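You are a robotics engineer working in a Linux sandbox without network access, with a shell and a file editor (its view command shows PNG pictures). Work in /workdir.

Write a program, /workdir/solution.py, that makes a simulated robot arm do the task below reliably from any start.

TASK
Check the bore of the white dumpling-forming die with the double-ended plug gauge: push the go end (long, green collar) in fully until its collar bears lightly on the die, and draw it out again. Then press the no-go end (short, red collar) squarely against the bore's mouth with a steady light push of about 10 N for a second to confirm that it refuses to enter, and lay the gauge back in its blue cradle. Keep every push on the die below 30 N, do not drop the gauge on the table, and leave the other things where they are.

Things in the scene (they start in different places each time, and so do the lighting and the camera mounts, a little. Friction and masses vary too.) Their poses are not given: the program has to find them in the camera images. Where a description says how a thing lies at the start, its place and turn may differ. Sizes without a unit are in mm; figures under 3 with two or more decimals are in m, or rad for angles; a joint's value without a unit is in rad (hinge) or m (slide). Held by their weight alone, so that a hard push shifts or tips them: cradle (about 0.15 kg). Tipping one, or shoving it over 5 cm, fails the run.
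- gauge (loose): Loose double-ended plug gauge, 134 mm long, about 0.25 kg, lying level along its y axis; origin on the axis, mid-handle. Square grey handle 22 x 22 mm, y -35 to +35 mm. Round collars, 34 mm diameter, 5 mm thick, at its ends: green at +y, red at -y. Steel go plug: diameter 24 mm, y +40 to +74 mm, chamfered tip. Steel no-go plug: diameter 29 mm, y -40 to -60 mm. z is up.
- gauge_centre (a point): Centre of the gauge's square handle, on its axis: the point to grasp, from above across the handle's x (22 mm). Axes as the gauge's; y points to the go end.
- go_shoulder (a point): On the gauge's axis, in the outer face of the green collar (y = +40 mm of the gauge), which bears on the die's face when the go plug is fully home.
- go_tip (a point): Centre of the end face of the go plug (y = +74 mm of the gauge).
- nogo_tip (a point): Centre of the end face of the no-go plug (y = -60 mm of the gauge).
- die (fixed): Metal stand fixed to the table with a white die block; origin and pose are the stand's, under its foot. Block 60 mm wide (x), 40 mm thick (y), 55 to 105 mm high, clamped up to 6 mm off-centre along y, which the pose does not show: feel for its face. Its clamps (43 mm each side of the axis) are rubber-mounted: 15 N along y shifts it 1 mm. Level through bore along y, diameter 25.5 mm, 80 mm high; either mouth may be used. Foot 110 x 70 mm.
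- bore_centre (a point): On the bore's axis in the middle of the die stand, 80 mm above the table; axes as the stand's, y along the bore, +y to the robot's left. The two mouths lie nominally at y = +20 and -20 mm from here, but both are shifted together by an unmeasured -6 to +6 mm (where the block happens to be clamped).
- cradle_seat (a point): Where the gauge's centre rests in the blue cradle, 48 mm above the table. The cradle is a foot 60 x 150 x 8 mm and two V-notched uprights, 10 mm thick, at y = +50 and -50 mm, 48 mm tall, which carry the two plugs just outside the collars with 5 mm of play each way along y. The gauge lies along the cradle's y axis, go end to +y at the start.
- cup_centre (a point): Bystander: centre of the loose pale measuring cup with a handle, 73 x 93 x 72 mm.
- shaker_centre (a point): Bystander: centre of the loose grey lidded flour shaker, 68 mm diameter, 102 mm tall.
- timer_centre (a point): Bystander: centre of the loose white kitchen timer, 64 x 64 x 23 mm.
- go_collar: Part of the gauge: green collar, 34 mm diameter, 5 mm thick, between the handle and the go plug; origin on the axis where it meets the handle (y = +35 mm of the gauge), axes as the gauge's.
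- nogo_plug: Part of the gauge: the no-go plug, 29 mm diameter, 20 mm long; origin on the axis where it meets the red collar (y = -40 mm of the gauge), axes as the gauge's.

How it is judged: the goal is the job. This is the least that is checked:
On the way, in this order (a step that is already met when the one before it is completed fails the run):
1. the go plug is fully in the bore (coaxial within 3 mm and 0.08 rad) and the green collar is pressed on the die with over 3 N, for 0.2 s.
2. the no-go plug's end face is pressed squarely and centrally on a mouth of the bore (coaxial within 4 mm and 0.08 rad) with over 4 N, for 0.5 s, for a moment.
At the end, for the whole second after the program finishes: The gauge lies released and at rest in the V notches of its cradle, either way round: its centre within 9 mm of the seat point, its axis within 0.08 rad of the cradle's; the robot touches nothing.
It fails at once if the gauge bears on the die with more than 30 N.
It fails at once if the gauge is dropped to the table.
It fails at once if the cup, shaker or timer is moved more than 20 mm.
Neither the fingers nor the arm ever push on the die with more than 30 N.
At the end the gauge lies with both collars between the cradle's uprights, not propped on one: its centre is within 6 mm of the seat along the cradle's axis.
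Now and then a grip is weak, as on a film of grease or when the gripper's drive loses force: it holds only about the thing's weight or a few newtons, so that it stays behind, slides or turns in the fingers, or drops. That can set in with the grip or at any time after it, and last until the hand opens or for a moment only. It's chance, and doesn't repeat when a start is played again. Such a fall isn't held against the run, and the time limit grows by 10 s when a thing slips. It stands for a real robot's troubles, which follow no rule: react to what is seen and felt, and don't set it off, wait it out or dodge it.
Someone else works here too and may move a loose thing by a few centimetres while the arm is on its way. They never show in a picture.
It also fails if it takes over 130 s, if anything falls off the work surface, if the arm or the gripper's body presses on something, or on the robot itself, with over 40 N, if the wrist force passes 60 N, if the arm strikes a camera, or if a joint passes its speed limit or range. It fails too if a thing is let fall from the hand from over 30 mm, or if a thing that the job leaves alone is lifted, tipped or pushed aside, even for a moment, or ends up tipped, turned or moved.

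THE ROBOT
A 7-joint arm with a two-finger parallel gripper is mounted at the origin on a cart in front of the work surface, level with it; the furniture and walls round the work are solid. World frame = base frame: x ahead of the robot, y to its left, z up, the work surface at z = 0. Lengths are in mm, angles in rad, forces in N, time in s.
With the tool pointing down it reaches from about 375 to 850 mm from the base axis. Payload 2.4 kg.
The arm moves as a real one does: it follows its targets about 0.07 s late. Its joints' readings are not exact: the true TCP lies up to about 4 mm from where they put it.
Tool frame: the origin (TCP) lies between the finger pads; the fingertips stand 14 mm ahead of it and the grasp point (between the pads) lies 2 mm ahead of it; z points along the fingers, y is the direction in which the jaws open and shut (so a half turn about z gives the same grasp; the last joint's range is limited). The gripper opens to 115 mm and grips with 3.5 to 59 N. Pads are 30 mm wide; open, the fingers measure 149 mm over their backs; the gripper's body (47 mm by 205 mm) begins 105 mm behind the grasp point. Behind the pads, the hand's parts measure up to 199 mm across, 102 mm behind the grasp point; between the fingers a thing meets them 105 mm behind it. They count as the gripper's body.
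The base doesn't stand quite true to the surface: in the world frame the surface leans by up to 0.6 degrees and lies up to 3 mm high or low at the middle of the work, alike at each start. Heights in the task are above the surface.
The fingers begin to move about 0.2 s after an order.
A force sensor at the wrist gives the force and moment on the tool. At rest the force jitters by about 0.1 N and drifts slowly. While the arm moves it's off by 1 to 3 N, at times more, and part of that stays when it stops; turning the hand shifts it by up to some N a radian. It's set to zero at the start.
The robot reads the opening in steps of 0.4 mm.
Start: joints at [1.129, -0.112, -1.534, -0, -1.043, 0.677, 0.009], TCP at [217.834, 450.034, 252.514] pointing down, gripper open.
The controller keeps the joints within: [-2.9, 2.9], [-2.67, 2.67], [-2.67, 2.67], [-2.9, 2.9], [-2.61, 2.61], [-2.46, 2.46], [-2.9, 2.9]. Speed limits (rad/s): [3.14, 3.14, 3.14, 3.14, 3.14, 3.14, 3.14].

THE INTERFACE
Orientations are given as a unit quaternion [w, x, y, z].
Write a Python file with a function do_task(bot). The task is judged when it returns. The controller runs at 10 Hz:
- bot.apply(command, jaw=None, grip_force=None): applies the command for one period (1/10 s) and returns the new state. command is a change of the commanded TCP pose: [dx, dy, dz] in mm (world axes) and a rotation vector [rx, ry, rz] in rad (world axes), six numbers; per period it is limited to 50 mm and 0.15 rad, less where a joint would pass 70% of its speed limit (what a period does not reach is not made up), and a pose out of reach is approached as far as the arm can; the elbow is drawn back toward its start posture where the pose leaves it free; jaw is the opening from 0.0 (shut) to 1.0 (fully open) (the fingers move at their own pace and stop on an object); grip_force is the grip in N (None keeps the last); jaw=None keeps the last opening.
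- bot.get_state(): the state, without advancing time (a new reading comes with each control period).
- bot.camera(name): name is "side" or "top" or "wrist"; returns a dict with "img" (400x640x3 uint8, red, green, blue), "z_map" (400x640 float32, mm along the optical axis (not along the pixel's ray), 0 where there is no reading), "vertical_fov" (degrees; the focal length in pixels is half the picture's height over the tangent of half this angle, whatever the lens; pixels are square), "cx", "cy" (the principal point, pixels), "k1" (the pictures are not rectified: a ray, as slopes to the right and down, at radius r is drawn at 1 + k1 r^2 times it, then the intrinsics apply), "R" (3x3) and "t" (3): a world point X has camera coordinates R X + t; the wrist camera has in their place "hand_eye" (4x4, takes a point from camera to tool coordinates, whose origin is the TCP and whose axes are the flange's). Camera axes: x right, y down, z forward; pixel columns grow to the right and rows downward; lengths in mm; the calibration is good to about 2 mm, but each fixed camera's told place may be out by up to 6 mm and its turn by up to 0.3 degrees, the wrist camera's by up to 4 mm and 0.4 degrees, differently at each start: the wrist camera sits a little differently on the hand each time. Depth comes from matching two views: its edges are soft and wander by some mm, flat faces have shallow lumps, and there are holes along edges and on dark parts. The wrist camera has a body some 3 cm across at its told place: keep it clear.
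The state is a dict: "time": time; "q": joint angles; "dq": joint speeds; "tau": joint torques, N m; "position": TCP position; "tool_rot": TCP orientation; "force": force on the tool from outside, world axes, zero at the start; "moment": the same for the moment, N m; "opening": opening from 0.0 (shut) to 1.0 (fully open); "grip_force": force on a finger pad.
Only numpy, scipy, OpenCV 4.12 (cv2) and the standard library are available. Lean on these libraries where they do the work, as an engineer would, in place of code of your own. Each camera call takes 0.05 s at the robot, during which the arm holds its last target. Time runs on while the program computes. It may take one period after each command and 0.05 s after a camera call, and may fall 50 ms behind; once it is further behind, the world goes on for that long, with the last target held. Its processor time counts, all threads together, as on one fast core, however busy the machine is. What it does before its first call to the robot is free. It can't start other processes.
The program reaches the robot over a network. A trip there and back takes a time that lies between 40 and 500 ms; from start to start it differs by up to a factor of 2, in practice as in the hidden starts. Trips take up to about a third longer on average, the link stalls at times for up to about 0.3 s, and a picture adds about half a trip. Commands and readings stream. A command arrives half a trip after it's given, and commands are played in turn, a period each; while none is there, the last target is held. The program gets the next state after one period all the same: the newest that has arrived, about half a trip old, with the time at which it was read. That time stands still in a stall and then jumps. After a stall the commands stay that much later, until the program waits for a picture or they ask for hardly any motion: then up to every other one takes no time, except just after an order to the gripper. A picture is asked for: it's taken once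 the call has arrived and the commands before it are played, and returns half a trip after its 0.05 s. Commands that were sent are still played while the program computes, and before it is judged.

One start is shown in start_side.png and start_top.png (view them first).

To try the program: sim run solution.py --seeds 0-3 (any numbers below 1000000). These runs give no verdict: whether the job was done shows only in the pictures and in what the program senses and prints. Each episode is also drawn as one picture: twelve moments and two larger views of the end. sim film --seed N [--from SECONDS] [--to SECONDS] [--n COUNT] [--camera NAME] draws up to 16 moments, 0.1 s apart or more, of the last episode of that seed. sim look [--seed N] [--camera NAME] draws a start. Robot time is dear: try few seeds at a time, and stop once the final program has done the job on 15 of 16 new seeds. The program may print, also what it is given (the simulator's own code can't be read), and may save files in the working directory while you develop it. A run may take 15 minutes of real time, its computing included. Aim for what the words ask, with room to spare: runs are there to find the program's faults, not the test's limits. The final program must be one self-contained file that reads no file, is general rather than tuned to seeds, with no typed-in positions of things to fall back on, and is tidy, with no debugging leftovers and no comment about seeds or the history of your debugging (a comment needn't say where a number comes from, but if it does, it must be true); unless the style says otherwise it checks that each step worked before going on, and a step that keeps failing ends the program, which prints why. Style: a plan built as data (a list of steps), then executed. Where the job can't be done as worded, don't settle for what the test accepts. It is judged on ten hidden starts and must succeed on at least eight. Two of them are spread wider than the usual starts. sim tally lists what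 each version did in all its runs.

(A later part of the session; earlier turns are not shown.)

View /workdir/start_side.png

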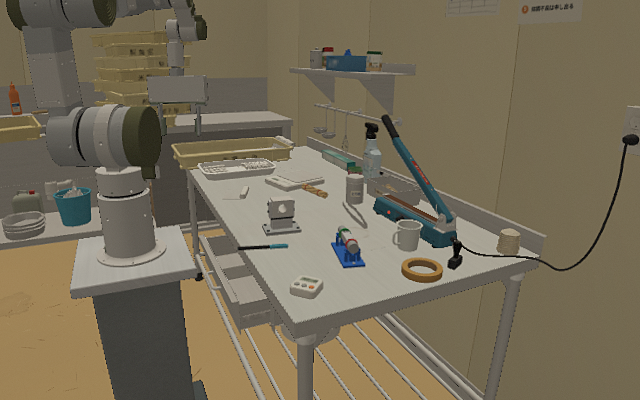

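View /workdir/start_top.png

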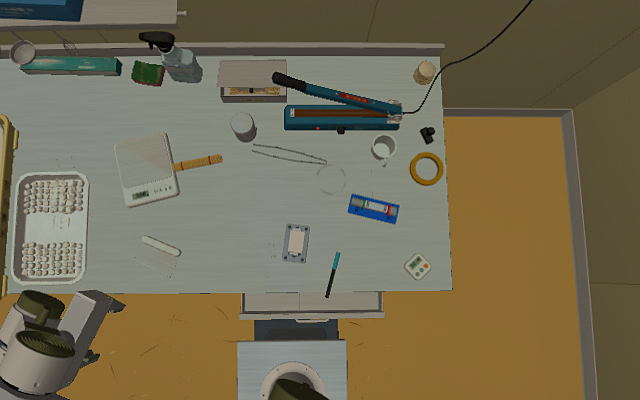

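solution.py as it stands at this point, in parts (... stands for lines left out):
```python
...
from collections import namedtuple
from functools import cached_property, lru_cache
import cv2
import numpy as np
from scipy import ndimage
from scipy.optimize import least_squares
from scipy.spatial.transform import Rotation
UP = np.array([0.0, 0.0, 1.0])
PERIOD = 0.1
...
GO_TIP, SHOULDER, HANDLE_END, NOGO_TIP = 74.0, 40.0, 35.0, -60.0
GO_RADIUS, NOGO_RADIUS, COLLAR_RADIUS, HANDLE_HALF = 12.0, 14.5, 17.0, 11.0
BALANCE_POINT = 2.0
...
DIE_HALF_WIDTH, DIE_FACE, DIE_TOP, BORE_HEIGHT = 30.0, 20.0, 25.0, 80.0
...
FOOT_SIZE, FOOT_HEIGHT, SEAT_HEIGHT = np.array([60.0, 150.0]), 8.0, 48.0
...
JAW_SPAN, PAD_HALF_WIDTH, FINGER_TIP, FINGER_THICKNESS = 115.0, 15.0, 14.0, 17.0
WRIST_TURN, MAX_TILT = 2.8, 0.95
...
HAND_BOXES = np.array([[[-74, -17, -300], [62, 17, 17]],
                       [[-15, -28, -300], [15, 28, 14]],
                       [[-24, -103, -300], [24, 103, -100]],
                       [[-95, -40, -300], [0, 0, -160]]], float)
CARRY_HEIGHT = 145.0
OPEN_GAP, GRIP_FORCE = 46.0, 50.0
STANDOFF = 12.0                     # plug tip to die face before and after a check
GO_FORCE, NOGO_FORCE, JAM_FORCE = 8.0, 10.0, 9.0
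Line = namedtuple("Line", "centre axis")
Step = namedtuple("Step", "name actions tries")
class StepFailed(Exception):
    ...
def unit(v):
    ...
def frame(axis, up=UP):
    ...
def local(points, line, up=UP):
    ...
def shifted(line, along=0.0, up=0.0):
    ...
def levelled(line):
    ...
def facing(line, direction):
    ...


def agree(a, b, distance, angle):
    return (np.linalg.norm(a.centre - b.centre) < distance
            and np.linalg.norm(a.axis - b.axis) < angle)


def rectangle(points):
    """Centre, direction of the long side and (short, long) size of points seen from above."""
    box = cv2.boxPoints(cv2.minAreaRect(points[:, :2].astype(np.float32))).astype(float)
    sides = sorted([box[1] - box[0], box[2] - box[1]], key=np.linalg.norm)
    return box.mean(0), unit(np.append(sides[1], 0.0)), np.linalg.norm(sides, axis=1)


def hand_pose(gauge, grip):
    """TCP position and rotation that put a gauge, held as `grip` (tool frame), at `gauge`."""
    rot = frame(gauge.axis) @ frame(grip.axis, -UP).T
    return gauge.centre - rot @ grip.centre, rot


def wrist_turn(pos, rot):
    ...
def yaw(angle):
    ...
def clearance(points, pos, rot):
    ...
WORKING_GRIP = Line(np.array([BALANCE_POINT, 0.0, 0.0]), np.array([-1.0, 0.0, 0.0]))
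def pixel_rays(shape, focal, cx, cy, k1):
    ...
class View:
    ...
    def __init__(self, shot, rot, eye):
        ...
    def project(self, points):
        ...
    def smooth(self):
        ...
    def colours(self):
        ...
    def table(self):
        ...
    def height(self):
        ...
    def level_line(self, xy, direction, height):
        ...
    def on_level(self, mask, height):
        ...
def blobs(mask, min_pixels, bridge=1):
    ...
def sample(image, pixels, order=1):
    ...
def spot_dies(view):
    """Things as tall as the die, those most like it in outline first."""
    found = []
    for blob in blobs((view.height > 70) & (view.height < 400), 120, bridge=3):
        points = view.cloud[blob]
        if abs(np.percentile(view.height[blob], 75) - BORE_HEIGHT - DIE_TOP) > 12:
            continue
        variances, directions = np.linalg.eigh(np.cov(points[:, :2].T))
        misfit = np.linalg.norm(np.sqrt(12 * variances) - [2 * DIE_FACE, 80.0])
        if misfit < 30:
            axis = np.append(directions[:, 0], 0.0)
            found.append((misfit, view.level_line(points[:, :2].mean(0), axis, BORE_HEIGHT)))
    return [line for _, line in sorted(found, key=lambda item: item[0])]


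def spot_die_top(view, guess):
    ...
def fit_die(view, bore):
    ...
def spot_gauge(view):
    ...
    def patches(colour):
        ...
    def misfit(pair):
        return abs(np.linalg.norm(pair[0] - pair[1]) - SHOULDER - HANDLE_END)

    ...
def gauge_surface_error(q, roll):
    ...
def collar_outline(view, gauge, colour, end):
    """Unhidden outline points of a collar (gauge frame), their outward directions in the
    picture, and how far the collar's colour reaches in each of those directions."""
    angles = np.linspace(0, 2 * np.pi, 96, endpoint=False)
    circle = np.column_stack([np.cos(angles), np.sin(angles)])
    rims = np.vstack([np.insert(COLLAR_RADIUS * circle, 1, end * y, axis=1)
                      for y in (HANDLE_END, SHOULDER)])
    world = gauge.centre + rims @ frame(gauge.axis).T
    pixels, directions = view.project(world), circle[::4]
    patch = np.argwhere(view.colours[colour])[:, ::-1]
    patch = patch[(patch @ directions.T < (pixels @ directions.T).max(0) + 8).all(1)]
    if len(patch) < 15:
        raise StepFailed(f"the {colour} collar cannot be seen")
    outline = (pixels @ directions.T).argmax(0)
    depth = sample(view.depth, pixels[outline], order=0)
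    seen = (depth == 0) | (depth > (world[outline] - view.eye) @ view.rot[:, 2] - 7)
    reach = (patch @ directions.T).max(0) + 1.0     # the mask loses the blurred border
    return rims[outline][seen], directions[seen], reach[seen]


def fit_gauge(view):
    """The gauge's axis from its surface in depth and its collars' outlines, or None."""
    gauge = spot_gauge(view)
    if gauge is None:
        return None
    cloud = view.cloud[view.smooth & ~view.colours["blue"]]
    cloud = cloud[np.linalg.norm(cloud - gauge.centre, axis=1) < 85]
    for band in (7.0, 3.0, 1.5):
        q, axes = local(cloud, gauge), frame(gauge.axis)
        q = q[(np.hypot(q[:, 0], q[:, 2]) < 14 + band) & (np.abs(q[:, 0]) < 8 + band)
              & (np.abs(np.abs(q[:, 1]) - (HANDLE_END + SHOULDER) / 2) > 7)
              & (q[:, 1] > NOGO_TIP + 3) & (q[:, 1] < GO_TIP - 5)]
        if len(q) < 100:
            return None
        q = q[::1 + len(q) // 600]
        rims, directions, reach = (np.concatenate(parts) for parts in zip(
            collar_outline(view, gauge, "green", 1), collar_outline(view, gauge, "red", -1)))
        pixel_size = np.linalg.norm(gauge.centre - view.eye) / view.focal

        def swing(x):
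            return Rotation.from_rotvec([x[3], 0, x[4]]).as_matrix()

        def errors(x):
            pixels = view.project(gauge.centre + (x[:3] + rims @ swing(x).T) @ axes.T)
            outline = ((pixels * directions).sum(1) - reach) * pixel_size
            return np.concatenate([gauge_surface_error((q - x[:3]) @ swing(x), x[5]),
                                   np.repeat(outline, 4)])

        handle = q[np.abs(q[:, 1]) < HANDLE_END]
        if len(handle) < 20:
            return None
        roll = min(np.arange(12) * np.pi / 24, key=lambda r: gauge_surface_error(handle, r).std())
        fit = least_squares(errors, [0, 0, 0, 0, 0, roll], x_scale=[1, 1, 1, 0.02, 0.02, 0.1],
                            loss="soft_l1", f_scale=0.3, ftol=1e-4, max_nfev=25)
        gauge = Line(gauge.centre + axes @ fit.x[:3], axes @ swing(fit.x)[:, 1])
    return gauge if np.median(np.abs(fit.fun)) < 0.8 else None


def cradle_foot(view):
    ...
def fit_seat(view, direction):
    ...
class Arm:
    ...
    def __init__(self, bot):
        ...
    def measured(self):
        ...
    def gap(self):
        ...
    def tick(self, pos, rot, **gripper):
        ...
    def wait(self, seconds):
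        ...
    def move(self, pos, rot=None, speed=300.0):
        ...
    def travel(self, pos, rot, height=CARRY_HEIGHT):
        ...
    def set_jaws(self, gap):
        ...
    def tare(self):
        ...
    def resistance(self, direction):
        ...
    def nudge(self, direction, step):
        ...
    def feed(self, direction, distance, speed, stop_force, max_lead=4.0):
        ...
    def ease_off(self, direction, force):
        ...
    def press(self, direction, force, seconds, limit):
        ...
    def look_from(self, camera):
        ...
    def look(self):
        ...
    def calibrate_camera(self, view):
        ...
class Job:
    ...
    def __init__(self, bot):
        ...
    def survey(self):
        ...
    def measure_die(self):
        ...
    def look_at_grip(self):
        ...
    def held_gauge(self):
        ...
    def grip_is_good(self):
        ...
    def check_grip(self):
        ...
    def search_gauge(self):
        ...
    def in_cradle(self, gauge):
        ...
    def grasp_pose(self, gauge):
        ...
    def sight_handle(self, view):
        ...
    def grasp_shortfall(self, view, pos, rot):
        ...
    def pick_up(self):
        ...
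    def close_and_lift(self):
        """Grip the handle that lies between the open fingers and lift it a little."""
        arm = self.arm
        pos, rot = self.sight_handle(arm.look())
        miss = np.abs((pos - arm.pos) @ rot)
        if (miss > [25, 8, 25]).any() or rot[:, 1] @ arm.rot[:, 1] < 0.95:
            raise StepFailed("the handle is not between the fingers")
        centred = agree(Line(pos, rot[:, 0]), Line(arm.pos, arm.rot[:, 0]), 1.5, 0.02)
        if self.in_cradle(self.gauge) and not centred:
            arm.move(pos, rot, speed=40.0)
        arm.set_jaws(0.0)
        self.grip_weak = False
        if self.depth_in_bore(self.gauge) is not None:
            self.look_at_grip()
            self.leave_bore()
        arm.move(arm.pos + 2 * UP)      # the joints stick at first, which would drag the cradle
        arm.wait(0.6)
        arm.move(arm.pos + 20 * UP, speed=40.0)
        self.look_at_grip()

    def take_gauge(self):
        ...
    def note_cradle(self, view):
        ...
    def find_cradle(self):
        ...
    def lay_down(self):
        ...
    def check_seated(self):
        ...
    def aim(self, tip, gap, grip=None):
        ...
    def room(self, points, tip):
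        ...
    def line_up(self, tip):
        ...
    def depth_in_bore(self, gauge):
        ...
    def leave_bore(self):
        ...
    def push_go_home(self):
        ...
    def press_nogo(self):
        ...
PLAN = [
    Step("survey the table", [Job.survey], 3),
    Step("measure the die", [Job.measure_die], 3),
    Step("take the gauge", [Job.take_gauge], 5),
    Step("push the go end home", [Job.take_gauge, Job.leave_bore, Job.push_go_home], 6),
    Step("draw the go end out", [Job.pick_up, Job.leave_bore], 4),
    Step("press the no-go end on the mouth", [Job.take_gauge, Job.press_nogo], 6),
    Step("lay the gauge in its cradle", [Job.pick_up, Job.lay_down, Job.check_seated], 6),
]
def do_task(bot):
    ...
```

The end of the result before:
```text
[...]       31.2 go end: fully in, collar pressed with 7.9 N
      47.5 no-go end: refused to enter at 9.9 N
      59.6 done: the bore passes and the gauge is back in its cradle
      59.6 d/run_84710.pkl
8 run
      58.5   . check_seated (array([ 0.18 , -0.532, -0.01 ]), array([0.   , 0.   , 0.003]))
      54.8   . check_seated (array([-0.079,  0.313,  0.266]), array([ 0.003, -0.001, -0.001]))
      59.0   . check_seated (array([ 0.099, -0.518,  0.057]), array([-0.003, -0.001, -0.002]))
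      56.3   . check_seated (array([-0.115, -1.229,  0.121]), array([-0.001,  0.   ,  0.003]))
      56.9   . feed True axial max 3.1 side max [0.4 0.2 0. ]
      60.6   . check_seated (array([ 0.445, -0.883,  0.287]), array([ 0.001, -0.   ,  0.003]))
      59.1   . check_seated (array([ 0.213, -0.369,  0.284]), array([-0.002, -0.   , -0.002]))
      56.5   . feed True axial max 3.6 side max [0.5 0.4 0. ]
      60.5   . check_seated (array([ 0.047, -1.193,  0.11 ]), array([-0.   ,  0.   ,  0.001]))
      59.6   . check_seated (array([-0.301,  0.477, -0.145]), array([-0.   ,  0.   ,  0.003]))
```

```bash
cd /workdir; cat > p6.py <<'E'
exec(open('p.py').read())
r('''        return abs(np.linalg.norm(pair[0] - pair[1]) - SHOULDER - HANDLE_END)
''','''        """Error in the spacing, plus any hollow where the handle should be."""
        middle = np.mean(pair, axis=0, keepdims=True)
        hollow = sample(view.depth, view.project(middle), 0) - (middle - view.eye) @ view.rot[:, 2]
        return (abs(np.linalg.norm(pair[0] - pair[1]) - SHOULDER - HANDLE_END)
                + max(0.0, hollow[0] - 20))
''')
r('''        raise StepFailed(f"the {colour} collar cannot be seen")
''','''        return rims[:0], directions[:0], np.zeros(0)
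''')
r("if len(handle) < 20:","if len(handle) < 20 or len(rims) < 8:")
r('''        arm.set_jaws(0.0)
        self.grip_weak = False
''','''        grip_depth = (self.gauge.centre - arm.pos) @ arm.rot[:, 2]
        arm.set_jaws(0.0)
        self.grip_weak = False
''')
r('''speed=40.0)
        self.look_at_grip()

    def take''','''speed=40.0)
        self.look_at_grip()
        self.grip_weak |= self.grip.centre[2] > grip_depth + 3

    def take''')
r('''    def hand_pose''' if False else '''def rectangle(points):''','''def rectangle(points):''')
open('solution.py','w').write(s)
E
python3 p6.py; cat > off2.py <<'E'
import pickle,glob
from solution import *
np.set_printoptions(suppress=True,linewidth=200,precision=0)
for f in sorted(glob.glob('d/run_*.pkl')):
    shots,log=pickle.load(open(f,'rb')); s=shots[0][1]; v=View(s,s['R'].T,-s['R'].T@s['t'])
    g=spot_gauge(v); near=np.linalg.norm(v.cloud-g.centre,axis=2)<70 if g else 0
    m=sorted(np.linalg.norm(np.sqrt(12*np.linalg.eigvalsh(np.cov(v.cloud[b][:,:2].T)))-[40,80]) for b in blobs((v.height > 70) & (v.height < 400), 120, bridge=3) if abs(np.percentile(v.height[b], 75)-105)<12)
    bad=n=0
    for nm,c,s in shots[1:]:
        if nm=='wrist' and .15<s['opening']<.3:
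            R=Rotation.from_quat(np.roll(s['tool_rot'],-1)).as_matrix();M=c['hand_eye'];n+=1
            bad+=fit_gauge(View(c,R@M[:3,:3],s['position']+R@M[:3,3])) is None
    print(f,g and g.centre,[int((v.colours[k]&near).sum()) for k in('green','red')],spot_dies(v)[0].centre,np.array(m),bad,n)
E
python3 off2.py
```

```text
d/run_33721.pkl [569. 175.  51.] [22, 17] [ 497. -282.   92.] [ 3. 20.] 0 18
d/run_34856.pkl [603. 187.  39.] [18, 20] [ 585. -288.   87.] [13. 18.] 0 13
d/run_36331.pkl [ 533. -179.   50.] [11, 21] [482. 166.  83.] [ 8. 22.] 0 9
d/run_39026.pkl [485. 190.  40.] [23, 16] [ 569. -278.   78.] [13. 24.] 0 9
d/run_42143.pkl [587. 202.  35.] [24, 19] [ 561. -226.   76.] [ 7. 20.] 0 9
d/run_42565.pkl [ 460. -280.   43.] [14, 23] [475.  46.  78.] [  8.  22. 115.] 0 7
d/run_42896.pkl [ 523. -276.   45.] [14, 25] [537.  25.  84.] [ 8. 24.] 0 9
d/run_43821.pkl [525.  98.  46.] [19, 15] [ 605. -259.   86.] [11. 23.] 0 15
d/run_45123.pkl [593.  -7.  39.] [18, 18] [ 459. -301.   79.] [ 6. 23.] 0 9
d/run_46571.pkl [ 450. -331.   48.] [18, 21] [580.  -3.  80.] [10. 26.] 0 13
d/run_48029.pkl [544. 201.  35.] [25, 20] [ 484. -321.   75.] [ 8. 25.] 0 9
d/run_50781.pkl [435.  36.  39.] [16, 20] [ 451. -264.   79.] [ 9. 24.] 0 10
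d/run_51270.pkl [500.  47.  45.] [15, 18] [ 567. -164.   81.] [ 8. 24.] 0 9
d/run_57169.pkl [ 470. -242.   45.] [12, 22] [568.  75.  77.] [10. 26.] 0 10
d/run_58218.pkl [473.   9.  41.] [14, 18] [ 540. -300.   79.] [ 9. 27.] 0 17
d/run_62248.pkl [ 532. -208.   46.] [18, 25] [550. 140.  84.] [11. 23.] 0 9
d/run_65325.pkl [478.  59.  47.] [19, 20] [ 520. -263.   85.] [ 6. 23.] 0 9
d/run_70958.pkl [ 496. -252.   47.] [21, 26] [453. 169.  80.] [ 8. 22.] 0 9
d/run_73754.pkl [605.  70.  35.] [18, 16] [ 582. -214.   78.] [16. 26.] 0 16
d/run_75746.pkl [539.  35.  42.] [18, 18] [ 648. -218.   81.] [ 4. 22.] 0 10
d/run_75848.pkl [616.  29.  43.] [12, 16] [ 532. -158.   81.] [ 4. 24.] 0 9
d/run_82000.pkl [ 519. -204.   36.] [14, 22] [490. -57.  71.] [ 9. 24.] 0 9
d/run_84710.pkl [521.  38.  39.] [18, 17] [ 533. -159.   78.] [  6.  26. 174.] 0 9
d/run_91343.pkl [619.  94.  44.] [20, 19] [ 517. -149.   84.] [ 6. 21.] 0 9
```

```bash
cd /workdir; cat > p7.py <<'E'
exec(open('p.py').read())
r("- [2 * DIE_FACE, 80.0])","- DIE_OUTLINE)")
r('''# Cradle.
''','''DIE_OUTLINE = np.array([37.0, 75.0])    # block and clamps, as the top camera's depth shows them
# Cradle.
''')
open('solution.py','w').write(s)
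E
python3 p7.py; sed -i 's/\[40,80\]/DIE_OUTLINE/; s/in shots\[1:\]/in []/' off2.py; python3 off2.py | awk -F'[][]' '{printf "[%s] ",$8}'; echo; awk 'length>100' solution.py; sed -n '/^class Job/,$p' solution.py
```

```text
[ 5. 19.] [ 9. 17.] [ 5. 19.] [ 9. 24.] [ 2. 19.] [  4.  20. 120.] [ 3. 23.] [ 7. 21.] [ 5. 22.] [ 4. 25.] [ 6. 24.] [ 6. 24.] [ 3. 23.] [ 8. 25.] [ 4. 25.] [ 6. 22.] [ 4. 21.] [ 6. 20.] [12. 24.] [ 2. 20.] [ 3. 23.] [ 3. 23.] [  3.  24. 180.] [ 1. 19.] 
class Job:
    """What is known about the scene, and the steps that act on it."""

    def __init__(self, bot):
        self.arm = Arm(bot)
        self.home = self.arm.pos, self.arm.rot
        self.die_candidates = []
        self.obstacles = None
        self.bore = None
        self.seat = None
        self.gauge = None           # where the gauge was last seen, None if it is lost
        self.grip = None            # the gauge in the tool frame, None if it is not held
        self.grip_weak = False

    def survey(self):
        view = self.arm.look_from("top")
        self.gauge = self.seat = spot_gauge(view) or spot_gauge(self.arm.look_from("side"))
        if self.gauge is None:
            raise StepFailed("the gauge cannot be seen")
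        self.die_candidates = [facing(die, self.gauge.axis) for die in spot_dies(view)]
        if not self.die_candidates:
            raise StepFailed("the die cannot be seen")
        points = view.cloud[(view.height > 35) & (view.height < 350)]
        self.obstacles = points[(np.abs(local(points, self.seat)[:, :2]) > [40, 90]).any(1)]

    def measure_die(self):
        for guess in self.die_candidates:
            self.arm.travel(*hand_pose(shifted(guess, -GO_TIP), WORKING_GRIP), CARRY_HEIGHT + 15)
            self.arm.calibrate_camera(self.arm.look())
            view = self.arm.look()
            bore = spot_die_top(view, guess)
            if bore is not None:
                self.bore = fit_die(view, bore)
                return
        raise StepFailed("nothing on the table has the die's shape")

    # ---- holding the gauge

    def look_at_grip(self):
        """Take a wrist picture and measure how the gauge sits in the fingers."""
        arm = self.arm
        view = arm.look()
        self.gauge = fit_gauge(view)
        if not 2 * HANDLE_HALF - 4 < arm.gap < 2 * COLLAR_RADIUS + 2:
            self.grip = None
            raise StepFailed("the gauge is not in the fingers")
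        if self.gauge is None:
            raise StepFailed("the held gauge cannot be made out")
        grip = Line((self.gauge.centre - arm.pos) @ arm.rot, self.gauge.axis @ arm.rot)
        slipped = self.grip is not None and not agree(grip, self.grip, 2.0, 0.04)
        self.grip_weak |= slipped or arm.state["grip_force"] < GRIP_FORCE / 2
        self.grip = grip
        return view

    def held_gauge(self):
        return Line(self.arm.pos + self.arm.rot @ self.grip.centre, self.arm.rot @ self.grip.axis)

    def grip_is_good(self):
        return (self.grip is not None and not self.grip_weak
                and agree(self.grip, WORKING_GRIP, 7.0, 0.12))

    def check_grip(self):
        view = self.look_at_grip()
        if not self.grip_is_good():
            raise StepFailed("the gauge has slipped in the fingers")
        return view

    def search_gauge(self):
        """Look for a lost gauge: under the hand, then from the fixed cameras."""
        arm = self.arm
        arm.travel(arm.pos, hand_pose(self.bore, WORKING_GRIP)[1], CARRY_HEIGHT + 60)
        gauge = spot_gauge(arm.look()) or spot_gauge(arm.look_from("top"))
        if gauge is None:
            arm.move(*self.home)
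            gauge = spot_gauge(arm.look_from("top")) or spot_gauge(arm.look_from("side"))
        if gauge is None:
            raise StepFailed("the gauge cannot be found")
        return gauge

    def in_cradle(self, gauge):
        return agree(gauge, self.seat, 10.0, 0.2)

    def grasp_pose(self, gauge):
        """The hand's pose on the handle, turned about if the wrist cannot reach it otherwise."""
        pos, rot = hand_pose(gauge, WORKING_GRIP)
        if abs(wrist_turn(pos, rot)) > WRIST_TURN and not self.in_cradle(gauge):
            rot = rot @ yaw(np.pi)
        return pos, rot

    def sight_handle(self, view):
        """Measure the free gauge and return the hand's pose on its handle."""
        self.gauge = fit_gauge(view)
        if self.gauge is None:
            raise StepFailed("the gauge is not where it was seen")
        return self.grasp_pose(self.gauge)

    def grasp_shortfall(self, view, pos, rot):
        """How far short of a grasp pose to stop, to clear what lies under the fingertips."""
        points = view.cloud[view.smooth & (view.cloud[..., 2] < self.arm.pos[2] - 2 * FINGER_TIP)]
        x, y, z = ((points - pos) @ rot).T
        under = z[(np.abs(x) < PAD_HALF_WIDTH + 3) & (np.abs(y) > COLLAR_RADIUS + 3)
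                  & (np.abs(y) < OPEN_GAP / 2 + FINGER_THICKNESS + 2)]
        shortfall = FINGER_TIP + 4 - np.percentile(under, 2) if len(under) else 0.0
        if shortfall > FINGER_TIP + HANDLE_HALF - 6:
            raise StepFailed("there is no room for the fingers beside the handle")
        return max(shortfall, 0.0)

    def pick_up(self):
        """Pick the gauge up from wherever it lies, unless it is held already."""
        if self.grip is not None:
            return
        arm = self.arm
        arm.tick(arm.pos, arm.rot, jaw=OPEN_GAP / JAW_SPAN)
        guess = self.gauge or self.search_gauge()
        hover = max(CARRY_HEIGHT, guess.centre[2] + 85)
        arm.travel(*self.grasp_pose(levelled(guess)), hover)
        view = arm.look()
        self.note_cradle(view)
        pos, rot = self.sight_handle(view)
        shortfall = self.grasp_shortfall(view, pos, rot)
        if np.linalg.norm((pos - arm.pos)[:2]) > 15 or rot[:, 0] @ arm.rot[:, 0] < 0.95:
            arm.travel(pos, rot, hover)
        arm.move(pos - 42 * rot[:, 2], rot, speed=160.0)

        before = self.gauge
        pos, rot = self.sight_handle(arm.look())
        if not agree(self.gauge, before, 6.0, 0.1) or rot[:, 0] @ arm.rot[:, 0] < 0.95:
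            raise StepFailed("the gauge has moved")
        if self.in_cradle(self.gauge):
            arm.move(pos, rot, speed=80.0)
        else:
            arm.move(pos - 34 * rot[:, 2], rot)
            arm.tare()
            arm.feed(rot[:, 2], 34.0 - shortfall, 12.0, 4.0)
            arm.wait(0.5)
            arm.ease_off(rot[:, 2], 2.0)
        self.close_and_lift()

    def close_and_lift(self):
        """Grip the handle that lies between the open fingers and lift it a little."""
        arm = self.arm
        pos, rot = self.sight_handle(arm.look())
        miss = np.abs((pos - arm.pos) @ rot)
        if (miss > [25, 8, 25]).any() or rot[:, 1] @ arm.rot[:, 1] < 0.95:
            raise StepFailed("the handle is not between the fingers")
        centred = agree(Line(pos, rot[:, 0]), Line(arm.pos, arm.rot[:, 0]), 1.5, 0.02)
        if self.in_cradle(self.gauge) and not centred:
            arm.move(pos, rot, speed=40.0)
        grip_depth = (self.gauge.centre - arm.pos) @ arm.rot[:, 2]
        arm.set_jaws(0.0)
        self.grip_weak = False
        if self.depth_in_bore(self.gauge) is not None:
            self.look_at_grip()
            self.leave_bore()
        arm.move(arm.pos + 2 * UP)      # the joints stick at first, which would drag the cradle
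        arm.wait(0.6)
        arm.move(arm.pos + 20 * UP, speed=40.0)
        self.look_at_grip()
        self.grip_weak |= self.grip.centre[2] > grip_depth + 3

    def take_gauge(self):
        """End up with the gauge held well, setting it down for a fresh grip if need be."""
        self.pick_up()
        if not self.grip_is_good():
            self.lay_down()
            self.close_and_lift()
        if not self.grip_is_good():
            raise StepFailed("the gauge does not sit firmly and straight in the fingers")

    # ---- the cradle

    def note_cradle(self, view):
        """Update the cradle's place if all of its foot shows; say whether it does."""
        try:
            seat, whole = fit_seat(view, self.seat.axis)
        except StepFailed:
            return False
        if whole:
            self.seat = seat
        return whole

    def find_cradle(self):
        """Measure the cradle from beside it, where the held gauge does not hide it."""
        pos, rot = hand_pose(self.seat, levelled(self.grip))
        height = CARRY_HEIGHT + GO_TIP * abs(self.grip.axis[2])
        for ahead, aside in ((60, 60), (100, 100), (100, -100)):
            self.arm.travel(pos + ahead * rot[:, 0] + aside * rot[:, 1], rot, height)
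            if self.note_cradle(self.look_at_grip()):
                return
        raise StepFailed("the cradle cannot be found")

    def lay_down(self):
        """Lower the held gauge into the cradle's notches and let go."""
        arm = self.arm
        self.leave_bore()
        if not agree(self.held_gauge(), shifted(self.seat, up=12), 16.0, 0.8):
            self.find_cradle()
            arm.travel(*hand_pose(self.seat, self.grip))
            arm.move(*hand_pose(shifted(self.seat, up=26), self.grip), speed=140.0)
        foot = local(cradle_foot(self.look_at_grip()), self.seat)
        if np.abs(np.abs(foot[:, :2]).max(0) - FOOT_SIZE / 2).max() > 4:
            arm.travel(arm.pos, arm.rot)
            raise StepFailed("the cradle has moved")
        above = local(self.gauge.centre, self.seat)[2]
        if above > 3:
            arm.move(*hand_pose(shifted(self.seat, up=above), self.grip), speed=50.0)
            arm.move(*hand_pose(shifted(self.seat, up=3), self.grip), speed=40.0)
            arm.tare()
            if arm.feed(-UP, 3.0, 4.0, 2.5):
                arm.move(arm.measured()[0])
        arm.wait(0.2)
        arm.set_jaws(OPEN_GAP)
        self.grip, self.gauge = None, self.seat

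    def check_seated(self):
        self.arm.travel(*hand_pose(shifted(self.seat, -30), WORKING_GRIP))
        view = self.arm.look()
        self.note_cradle(view)
        self.gauge = fit_gauge(view)
        if self.gauge is None or not agree(self.gauge, self.seat, 4.5, 0.04):
            raise StepFailed("the gauge is not seated in the cradle")

    # ---- the die

    def aim(self, tip, gap, grip=None):
        """Hand pose with the gauge on the bore's axis and the given tip `gap` off the face."""
        return hand_pose(shifted(self.bore, -tip - np.sign(tip) * (DIE_FACE + gap)),
                         grip or self.grip)

    def room(self, points, tip):
        """Clearance from things other than the die with the given tip at its mouth."""
        others = points[(np.abs(local(points, self.bore)[:, :2]) > [60, 40]).any(1)]
        return min(clearance(others, *self.aim(tip, gap, WORKING_GRIP))
                   for gap in (STANDOFF, SHOULDER - abs(tip)))

    def line_up(self, tip):
        """Bring the given tip in front of a mouth that has room, turning only if need be."""
        arm = self.arm
        options = []
        for sign in (1, -1):
            self.bore = facing(self.bore, -sign * arm.rot[:, 0])
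            easy = abs(wrist_turn(*self.aim(tip, STANDOFF))) < WRIST_TURN
            merit = min(self.room(self.obstacles, tip), 30.0 if easy else 20.0)
            options.append((merit, sign, self.bore.axis))
        for _, sign, axis in sorted(options, key=lambda option: option[:2], reverse=True):
            self.bore = facing(self.bore, axis)
            if tip == GO_TIP or sign < 0:
                arm.travel(*self.aim(GO_TIP, STANDOFF))
                view = self.check_grip()
                self.bore = fit_die(view, spot_die_top(view, self.bore) or self.bore)
            if tip != GO_TIP:
                arm.travel(*self.aim(tip, STANDOFF))
                view = self.check_grip()
            below = view.smooth & (view.height > 35) & (view.height < CARRY_HEIGHT - 38)
            if self.room(view.cloud[below], tip) > 5:
                arm.move(*self.aim(tip, STANDOFF), speed=120.0)
                return
        raise StepFailed("there is no room at either mouth of the bore")

    def depth_in_bore(self, gauge):
        """How far the go tip is inside the bore; None if it is clear of it."""
        x, y, z = local(shifted(gauge, GO_TIP).centre, facing(self.bore, gauge.axis))
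        return y + DIE_FACE if np.hypot(x, z) < GO_RADIUS and abs(y) < DIE_FACE + 5 else None

    def leave_bore(self):
        """Draw the held gauge back until its go plug is seen clear of the bore."""
        arm = self.arm
        for _ in range(4):
            gauge = self.held_gauge()
            depth = self.depth_in_bore(gauge)
            if depth is None:
                return
            outward = facing(self.bore, -gauge.axis).axis
            arm.feed(outward, depth + STANDOFF, 16.0, 1.5 * JAM_FORCE, max_lead=7.0)
            self.look_at_grip()
        raise StepFailed("the go plug sticks in the bore")

    def push_go_home(self):
        arm = self.arm
        self.line_up(GO_TIP)
        self.bore = fit_die(self.check_grip(), self.bore)
        inward, length = self.bore.axis, GO_TIP - SHOULDER
        home = self.aim(GO_TIP, -length)[0]
        arm.move(*self.aim(GO_TIP, 2.0), speed=30.0)
        arm.tare()

        jammed = (arm.feed(inward, 6.0, 4.0, JAM_FORCE)
                  or arm.feed(inward, length - 4.0, 10.0, JAM_FORCE))
        push = None if jammed else arm.press(inward, GO_FORCE, 0.6, home + 3.5 * inward)
        short = (home - arm.state["position"]) @ inward
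        if jammed or short > 1.0:
            raise StepFailed(f"the go plug stopped {short:.1f} mm short of home")
        if push is None:
            self.grip_weak = True
            raise StepFailed("the collar could not be held against the die")
        print(f"go end: fully in, collar pressed with {push:.1f} N")

    def press_nogo(self):
        arm = self.arm
        self.line_up(NOGO_TIP)
        self.check_grip()
        inward, grip = -self.bore.axis, self.grip
        touch = self.aim(NOGO_TIP, 0.0)[0]
        arm.move(*self.aim(NOGO_TIP, 2.5), speed=30.0)
        arm.tare()

        arm.feed(inward, 3.0, 4.0, 3.0)
        push = arm.press(inward, NOGO_FORCE, 1.2, touch + 4.0 * inward)
        arm.move(*self.aim(NOGO_TIP, STANDOFF), speed=40.0)
        self.look_at_grip()
        if not agree(self.grip, grip, 2.0, 0.04):
            raise StepFailed("the gauge slipped in the fingers during the push")
        if push is None:
            self.grip_weak = True
            raise StepFailed("the no-go plug met no steady resistance at the mouth")
        print(f"no-go end: refused to enter at {push:.1f} N")


# A failed step is tried again from its first action. pick_up, take_gauge and leave_bore
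# do nothing when their aim is already met, so they also serve as the recovery from a slip.
PLAN = [
    Step("survey the table", [Job.survey], 3),
    Step("measure the die", [Job.measure_die], 3),
    Step("take the gauge", [Job.take_gauge], 5),
    Step("push the go end home", [Job.take_gauge, Job.leave_bore, Job.push_go_home], 6),
    Step("draw the go end out", [Job.pick_up, Job.leave_bore], 4),
    Step("press the no-go end on the mouth", [Job.take_gauge, Job.press_nogo], 6),
    Step("lay the gauge in its cradle", [Job.pick_up, Job.lay_down, Job.check_seated], 6),
]


def do_task(bot):
    job = Job(bot)
    for step in PLAN:
        for attempt in range(1, step.tries + 1):
            try:
                for action in step.actions:
                    action(job)
                break
            except StepFailed as reason:
                print(f"{step.name}, try {attempt}: {reason}")
        else:
            print(f"stopped: could not {step.name}")
            return
    print("done: the bore passes and the gauge is back in its cradle")
```

```bash
cd /workdir; cat > p8.py <<'E'
exec(open('p.py').read())
r('''            if tip == GO_TIP or sign < 0:
                arm.travel(*self.aim(GO_TIP, STANDOFF))
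                view = self.check_grip()
                self.bore = fit_die(view, spot_die_top(view, self.bore) or self.bore)
''','''            arm.travel(*self.aim(GO_TIP, STANDOFF))     # the die shows only beyond the go end
            view = self.check_grip()
            self.bore = fit_die(view, spot_die_top(view, self.bore) or self.bore)
''')
r("for _, sign, axis in sorted","for _, _, axis in sorted")
open('solution.py','w').write(s)
E
grep -q 'sign < 0' solution.py && python3 p8.py; sim run solution.py --seeds 100-107 | grep -v printed:
```

```text
seed 100: ran (65.58 s)
  peaks (forces smoothed over 0.04 s; joint_speed as a share of its limit): {'wrist_N': 9.75, 'joint_speed': 0.26}
    go end: fully in, collar pressed with 7.6 N
    no-go end: refused to enter at 9.5 N
    done: the bore passes and the gauge is back in its cradle
seed 101: ran (65.02 s)
  peaks (forces smoothed over 0.04 s; joint_speed as a share of its limit): {'wrist_N': 9.94, 'joint_speed': 0.28}
    go end: fully in, collar pressed with 7.6 N
    no-go end: refused to enter at 9.9 N
    done: the bore passes and the gauge is back in its cradle
seed 102: ran (66.83 s)
  peaks (forces smoothed over 0.04 s; joint_speed as a share of its limit): {'wrist_N': 10.13, 'joint_speed': 0.26}
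    go end: fully in, collar pressed with 7.6 N
    no-go end: refused to enter at 9.5 N
    done: the bore passes and the gauge is back in its cradle
seed 103: ran (62.78 s)
  peaks (forces smoothed over 0.04 s; joint_speed as a share of its limit): {'wrist_N': 9.71, 'joint_speed': 0.3}
    go end: fully in, collar pressed with 7.4 N
    no-go end: refused to enter at 9.5 N
    done: the bore passes and the gauge is back in its cradle
seed 104: ran (66.68 s)
  peaks (forces smoothed over 0.04 s; joint_speed as a share of its limit): {'wrist_N': 10.19, 'joint_speed': 0.25}
    go end: fully in, collar pressed with 7.4 N
    no-go end: refused to enter at 9.5 N
    done: the bore passes and the gauge is back in its cradle
seed 105: ran (63.83 s)
  peaks (forces smoothed over 0.04 s; joint_speed as a share of its limit): {'wrist_N': 10.43, 'joint_speed': 0.26}
    go end: fully in, collar pressed with 7.8 N
    no-go end: refused to enter at 9.4 N
    done: the bore passes and the gauge is back in its cradle
seed 106: ran (58.99 s)
  peaks (forces smoothed over 0.04 s; joint_speed as a share of its limit): {'wrist_N': 10.29, 'joint_speed': 0.25}
    go end: fully in, collar pressed with 7.5 N
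    no-go end: refused to enter at 9.4 N
    done: the bore passes and the gauge is back in its cradle
seed 107: ran (63.88 s)
  peaks (forces smoothed over 0.04 s; joint_speed as a share of its limit): {'wrist_N': 10.1, 'joint_speed': 0.34}
    go end: fully in, collar pressed with 7.4 N
    no-go end: refused to enter at 9.4 N
    done: the bore passes and the gauge is back in its cradle
seed 100 drawn, picture: /workdir/pics/film_43_100.png
seed 101 drawn, picture: /workdir/pics/film_43_101.png
seed 102 drawn, picture: /workdir/pics/film_43_102.png
seed 103 drawn, picture: /workdir/pics/film_43_103.png
seed 104 drawn, picture: /workdir/pics/film_43_104.png
seed 105 drawn, picture: /workdir/pics/film_43_105.png
seed 106 drawn, picture: /workdir/pics/film_43_106.png
seed 107 drawn, picture: /workdir/pics/film_43_107.png
8 run
```

```bash
cd /workdir; sim run solution.py --seeds 108-115 | grep -v printed:; sim film --seed 104 --from 26 --to 56 --n 16 --camera wrist; sim tally | tail -8
```

```text
seed 108: ran (60.73 s)
  peaks (forces smoothed over 0.04 s; joint_speed as a share of its limit): {'wrist_N': 10.93, 'joint_speed': 0.26}
    go end: fully in, collar pressed with 7.4 N
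    no-go end: refused to enter at 9.3 N
    done: the bore passes and the gauge is back in its cradle
seed 109: ran (60.88 s)
  peaks (forces smoothed over 0.04 s; joint_speed as a share of its limit): {'wrist_N': 9.97, 'joint_speed': 0.3}
    go end: fully in, collar pressed with 7.3 N
    no-go end: refused to enter at 9.6 N
    done: the bore passes and the gauge is back in its cradle
seed 110: ran (63.42 s)
  peaks (forces smoothed over 0.04 s; joint_speed as a share of its limit): {'wrist_N': 9.94, 'joint_speed': 0.33}
    go end: fully in, collar pressed with 7.8 N
    no-go end: refused to enter at 9.7 N
    done: the bore passes and the gauge is back in its cradle
seed 111: ran (67.17 s)
  peaks (forces smoothed over 0.04 s; joint_speed as a share of its limit): {'wrist_N': 9.71, 'joint_speed': 0.31}
    go end: fully in, collar pressed with 7.3 N
    no-go end: refused to enter at 9.3 N
    done: the bore passes and the gauge is back in its cradle
seed 112: ran (64.6 s)
  peaks (forces smoothed over 0.04 s; joint_speed as a share of its limit): {'wrist_N': 10.64, 'joint_speed': 0.24}
    go end: fully in, collar pressed with 7.5 N
    no-go end: refused to enter at 9.4 N
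    done: the bore passes and the gauge is back in its cradle
seed 113: ran (60.09 s)
  peaks (forces smoothed over 0.04 s; joint_speed as a share of its limit): {'wrist_N': 10.07, 'joint_speed': 0.28}
    go end: fully in, collar pressed with 7.3 N
    no-go end: refused to enter at 9.6 N
    done: the bore passes and the gauge is back in its cradle
seed 114: ran (59.25 s)
  peaks (forces smoothed over 0.04 s; joint_speed as a share of its limit): {'wrist_N': 10.39, 'joint_speed': 0.29}
    go end: fully in, collar pressed with 7.4 N
    no-go end: refused to enter at 9.6 N
    done: the bore passes and the gauge is back in its cradle
seed 115: ran (66.48 s)
  peaks (forces smoothed over 0.04 s; joint_speed as a share of its limit): {'wrist_N': 9.87, 'joint_speed': 0.31}
    go end: fully in, collar pressed with 7.3 N
    no-go end: refused to enter at 9.3 N
    done: the bore passes and the gauge is back in its cradle
seed 108 drawn, picture: /workdir/pics/film_51_108.png
seed 109 drawn, picture: /workdir/pics/film_51_109.png
seed 110 drawn, picture: /workdir/pics/film_51_110.png
seed 111 drawn, picture: /workdir/pics/film_51_111.png
seed 112 drawn, picture: /workdir/pics/film_51_112.png
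seed 113 drawn, picture: /workdir/pics/film_51_113.png
seed 114 drawn, picture: /workdir/pics/film_51_114.png
seed 115 drawn, picture: /workdir/pics/film_51_115.png
8 run
picture: /workdir/pics/part_0_104.png
version 8, devi.py: 1 runs, on seeds 11; peak wrist force 11 N, highest fall 18 mm, largest shift of a thing to be left alone 0 mm
version 9, devi.py: 1 runs, on seeds 12; peak wrist force 4 N, highest fall 0 mm, largest shift of a thing to be left alone 0 mm
version 10, devi.py: 1 runs, on seeds 13; peak wrist force 3 N, highest fall 0 mm, largest shift of a thing to be left alone 0 mm
version 11, devi.py: 1 runs, on seeds 13; peak wrist force 9 N, highest fall 0 mm, largest shift of a thing to be left alone 0 mm
version 12, devi.py: 1 runs, on seeds 14; peak wrist force 40 N, highest fall 104 mm, largest shift of a thing to be left alone 0 mm
version 13, devi.py: 2 runs, on seeds 14-15; peak wrist force 10 N, highest fall 101 mm, largest shift of a thing to be left alone 0 mm
version 14, dev.py: 8 runs, on seeds 20-27; peak wrist force 12 N, highest fall 0 mm, largest shift of a thing to be left alone 0 mm
version 15, solution.py as it stands: 16 runs, on seeds 100-115; peak wrist force 11 N, highest fall 0 mm, largest shift of a thing to be left alone 0 mm
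```

View /workdir/pics/part_0_104.png

```bash
cd /workdir; python3 - <<'E'
import cv2,glob,numpy as np
T=[cv2.imread(glob.glob(f'pics/film_*_{s}.png')[0])[750:980,160:390] for s in range(100,116)]
cv2.imwrite('pics/ends.png',np.vstack([np.hstack(T[:8]),np.hstack(T[8:])]))
E
sim film --seed 104 --from 46 --to 51 --n 4 --camera side; sim tally | head -8
```

View /workdir/pics/ends.png

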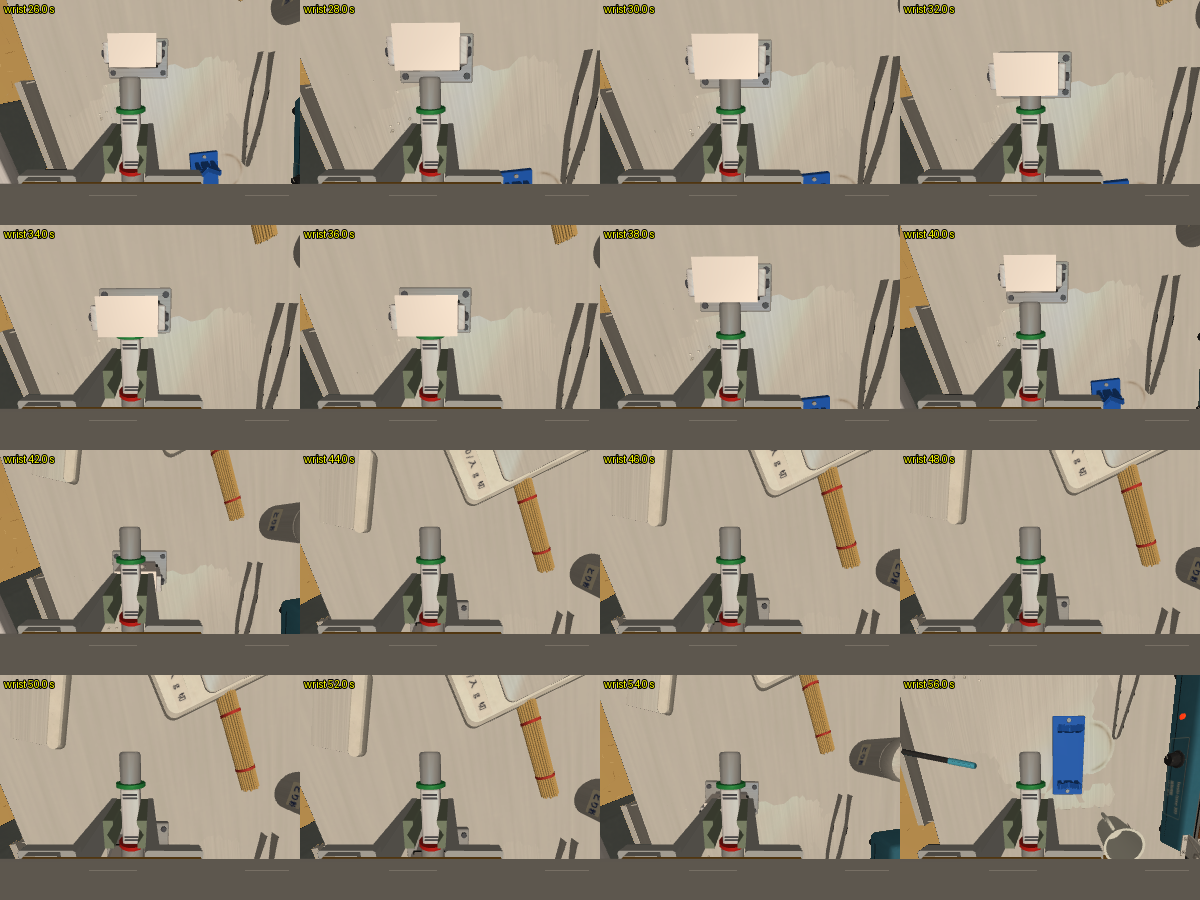

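```text
picture: /workdir/pics/part_1_104.png
versions 1-3: 11 runs
version 4, dev.py: 6 runs, on seeds 2-7; peak wrist force 11 N, highest fall 0 mm, largest shift of a thing to be left alone 0 mm
version 5, devi.py: 1 runs, on seeds 8; peak wrist force 10 N, highest fall 82 mm, largest shift of a thing to be left alone 0 mm
version 6, devi.py: 1 runs, on seeds 9; peak wrist force 10 N, highest fall 0 mm, largest shift of a thing to be left alone 0 mm
version 7, devi.py: 1 runs, on seeds 10; peak wrist force 10 N, highest fall 0 mm, largest shift of a thing to be left alone 0 mm
version 8, devi.py: 1 runs, on seeds 11; peak wrist force 11 N, highest fall 18 mm, largest shift of a thing to be left alone 0 mm
version 9, devi.py: 1 runs, on seeds 12; peak wrist force 4 N, highest fall 0 mm, largest shift of a thing to be left alone 0 mm
version 10, devi.py: 1 runs, on seeds 13; peak wrist force 3 N, highest fall 0 mm, largest shift of a thing to be left alone 0 mm
```

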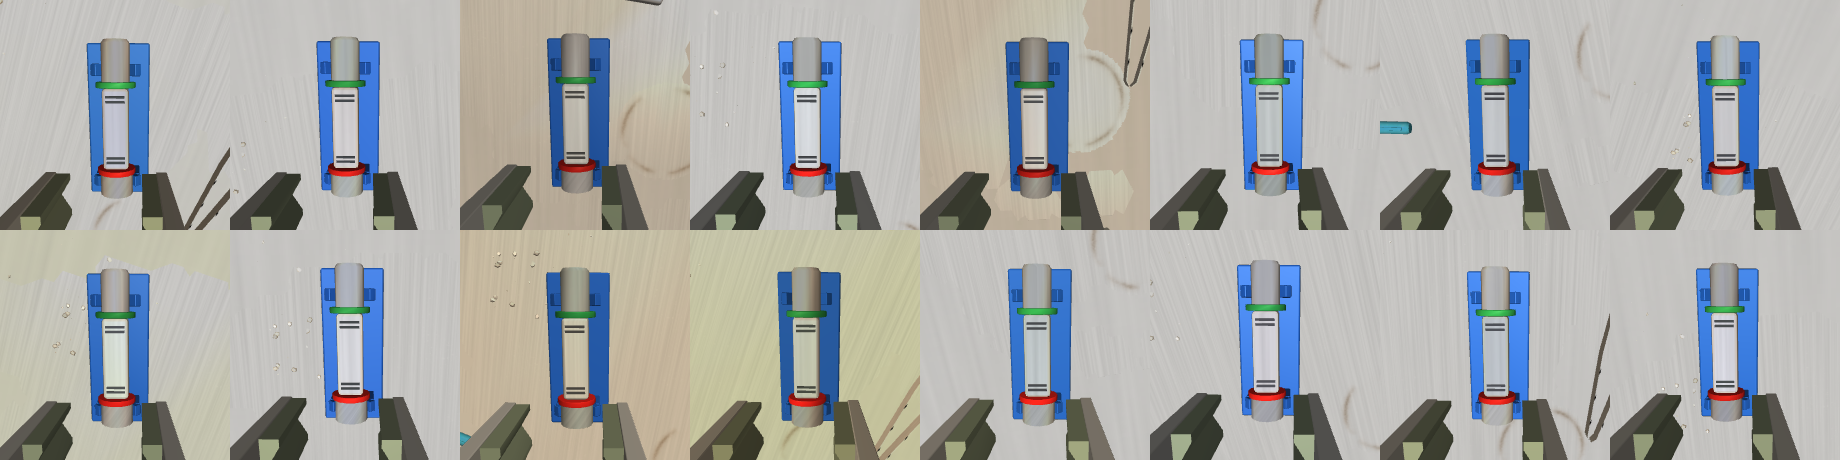

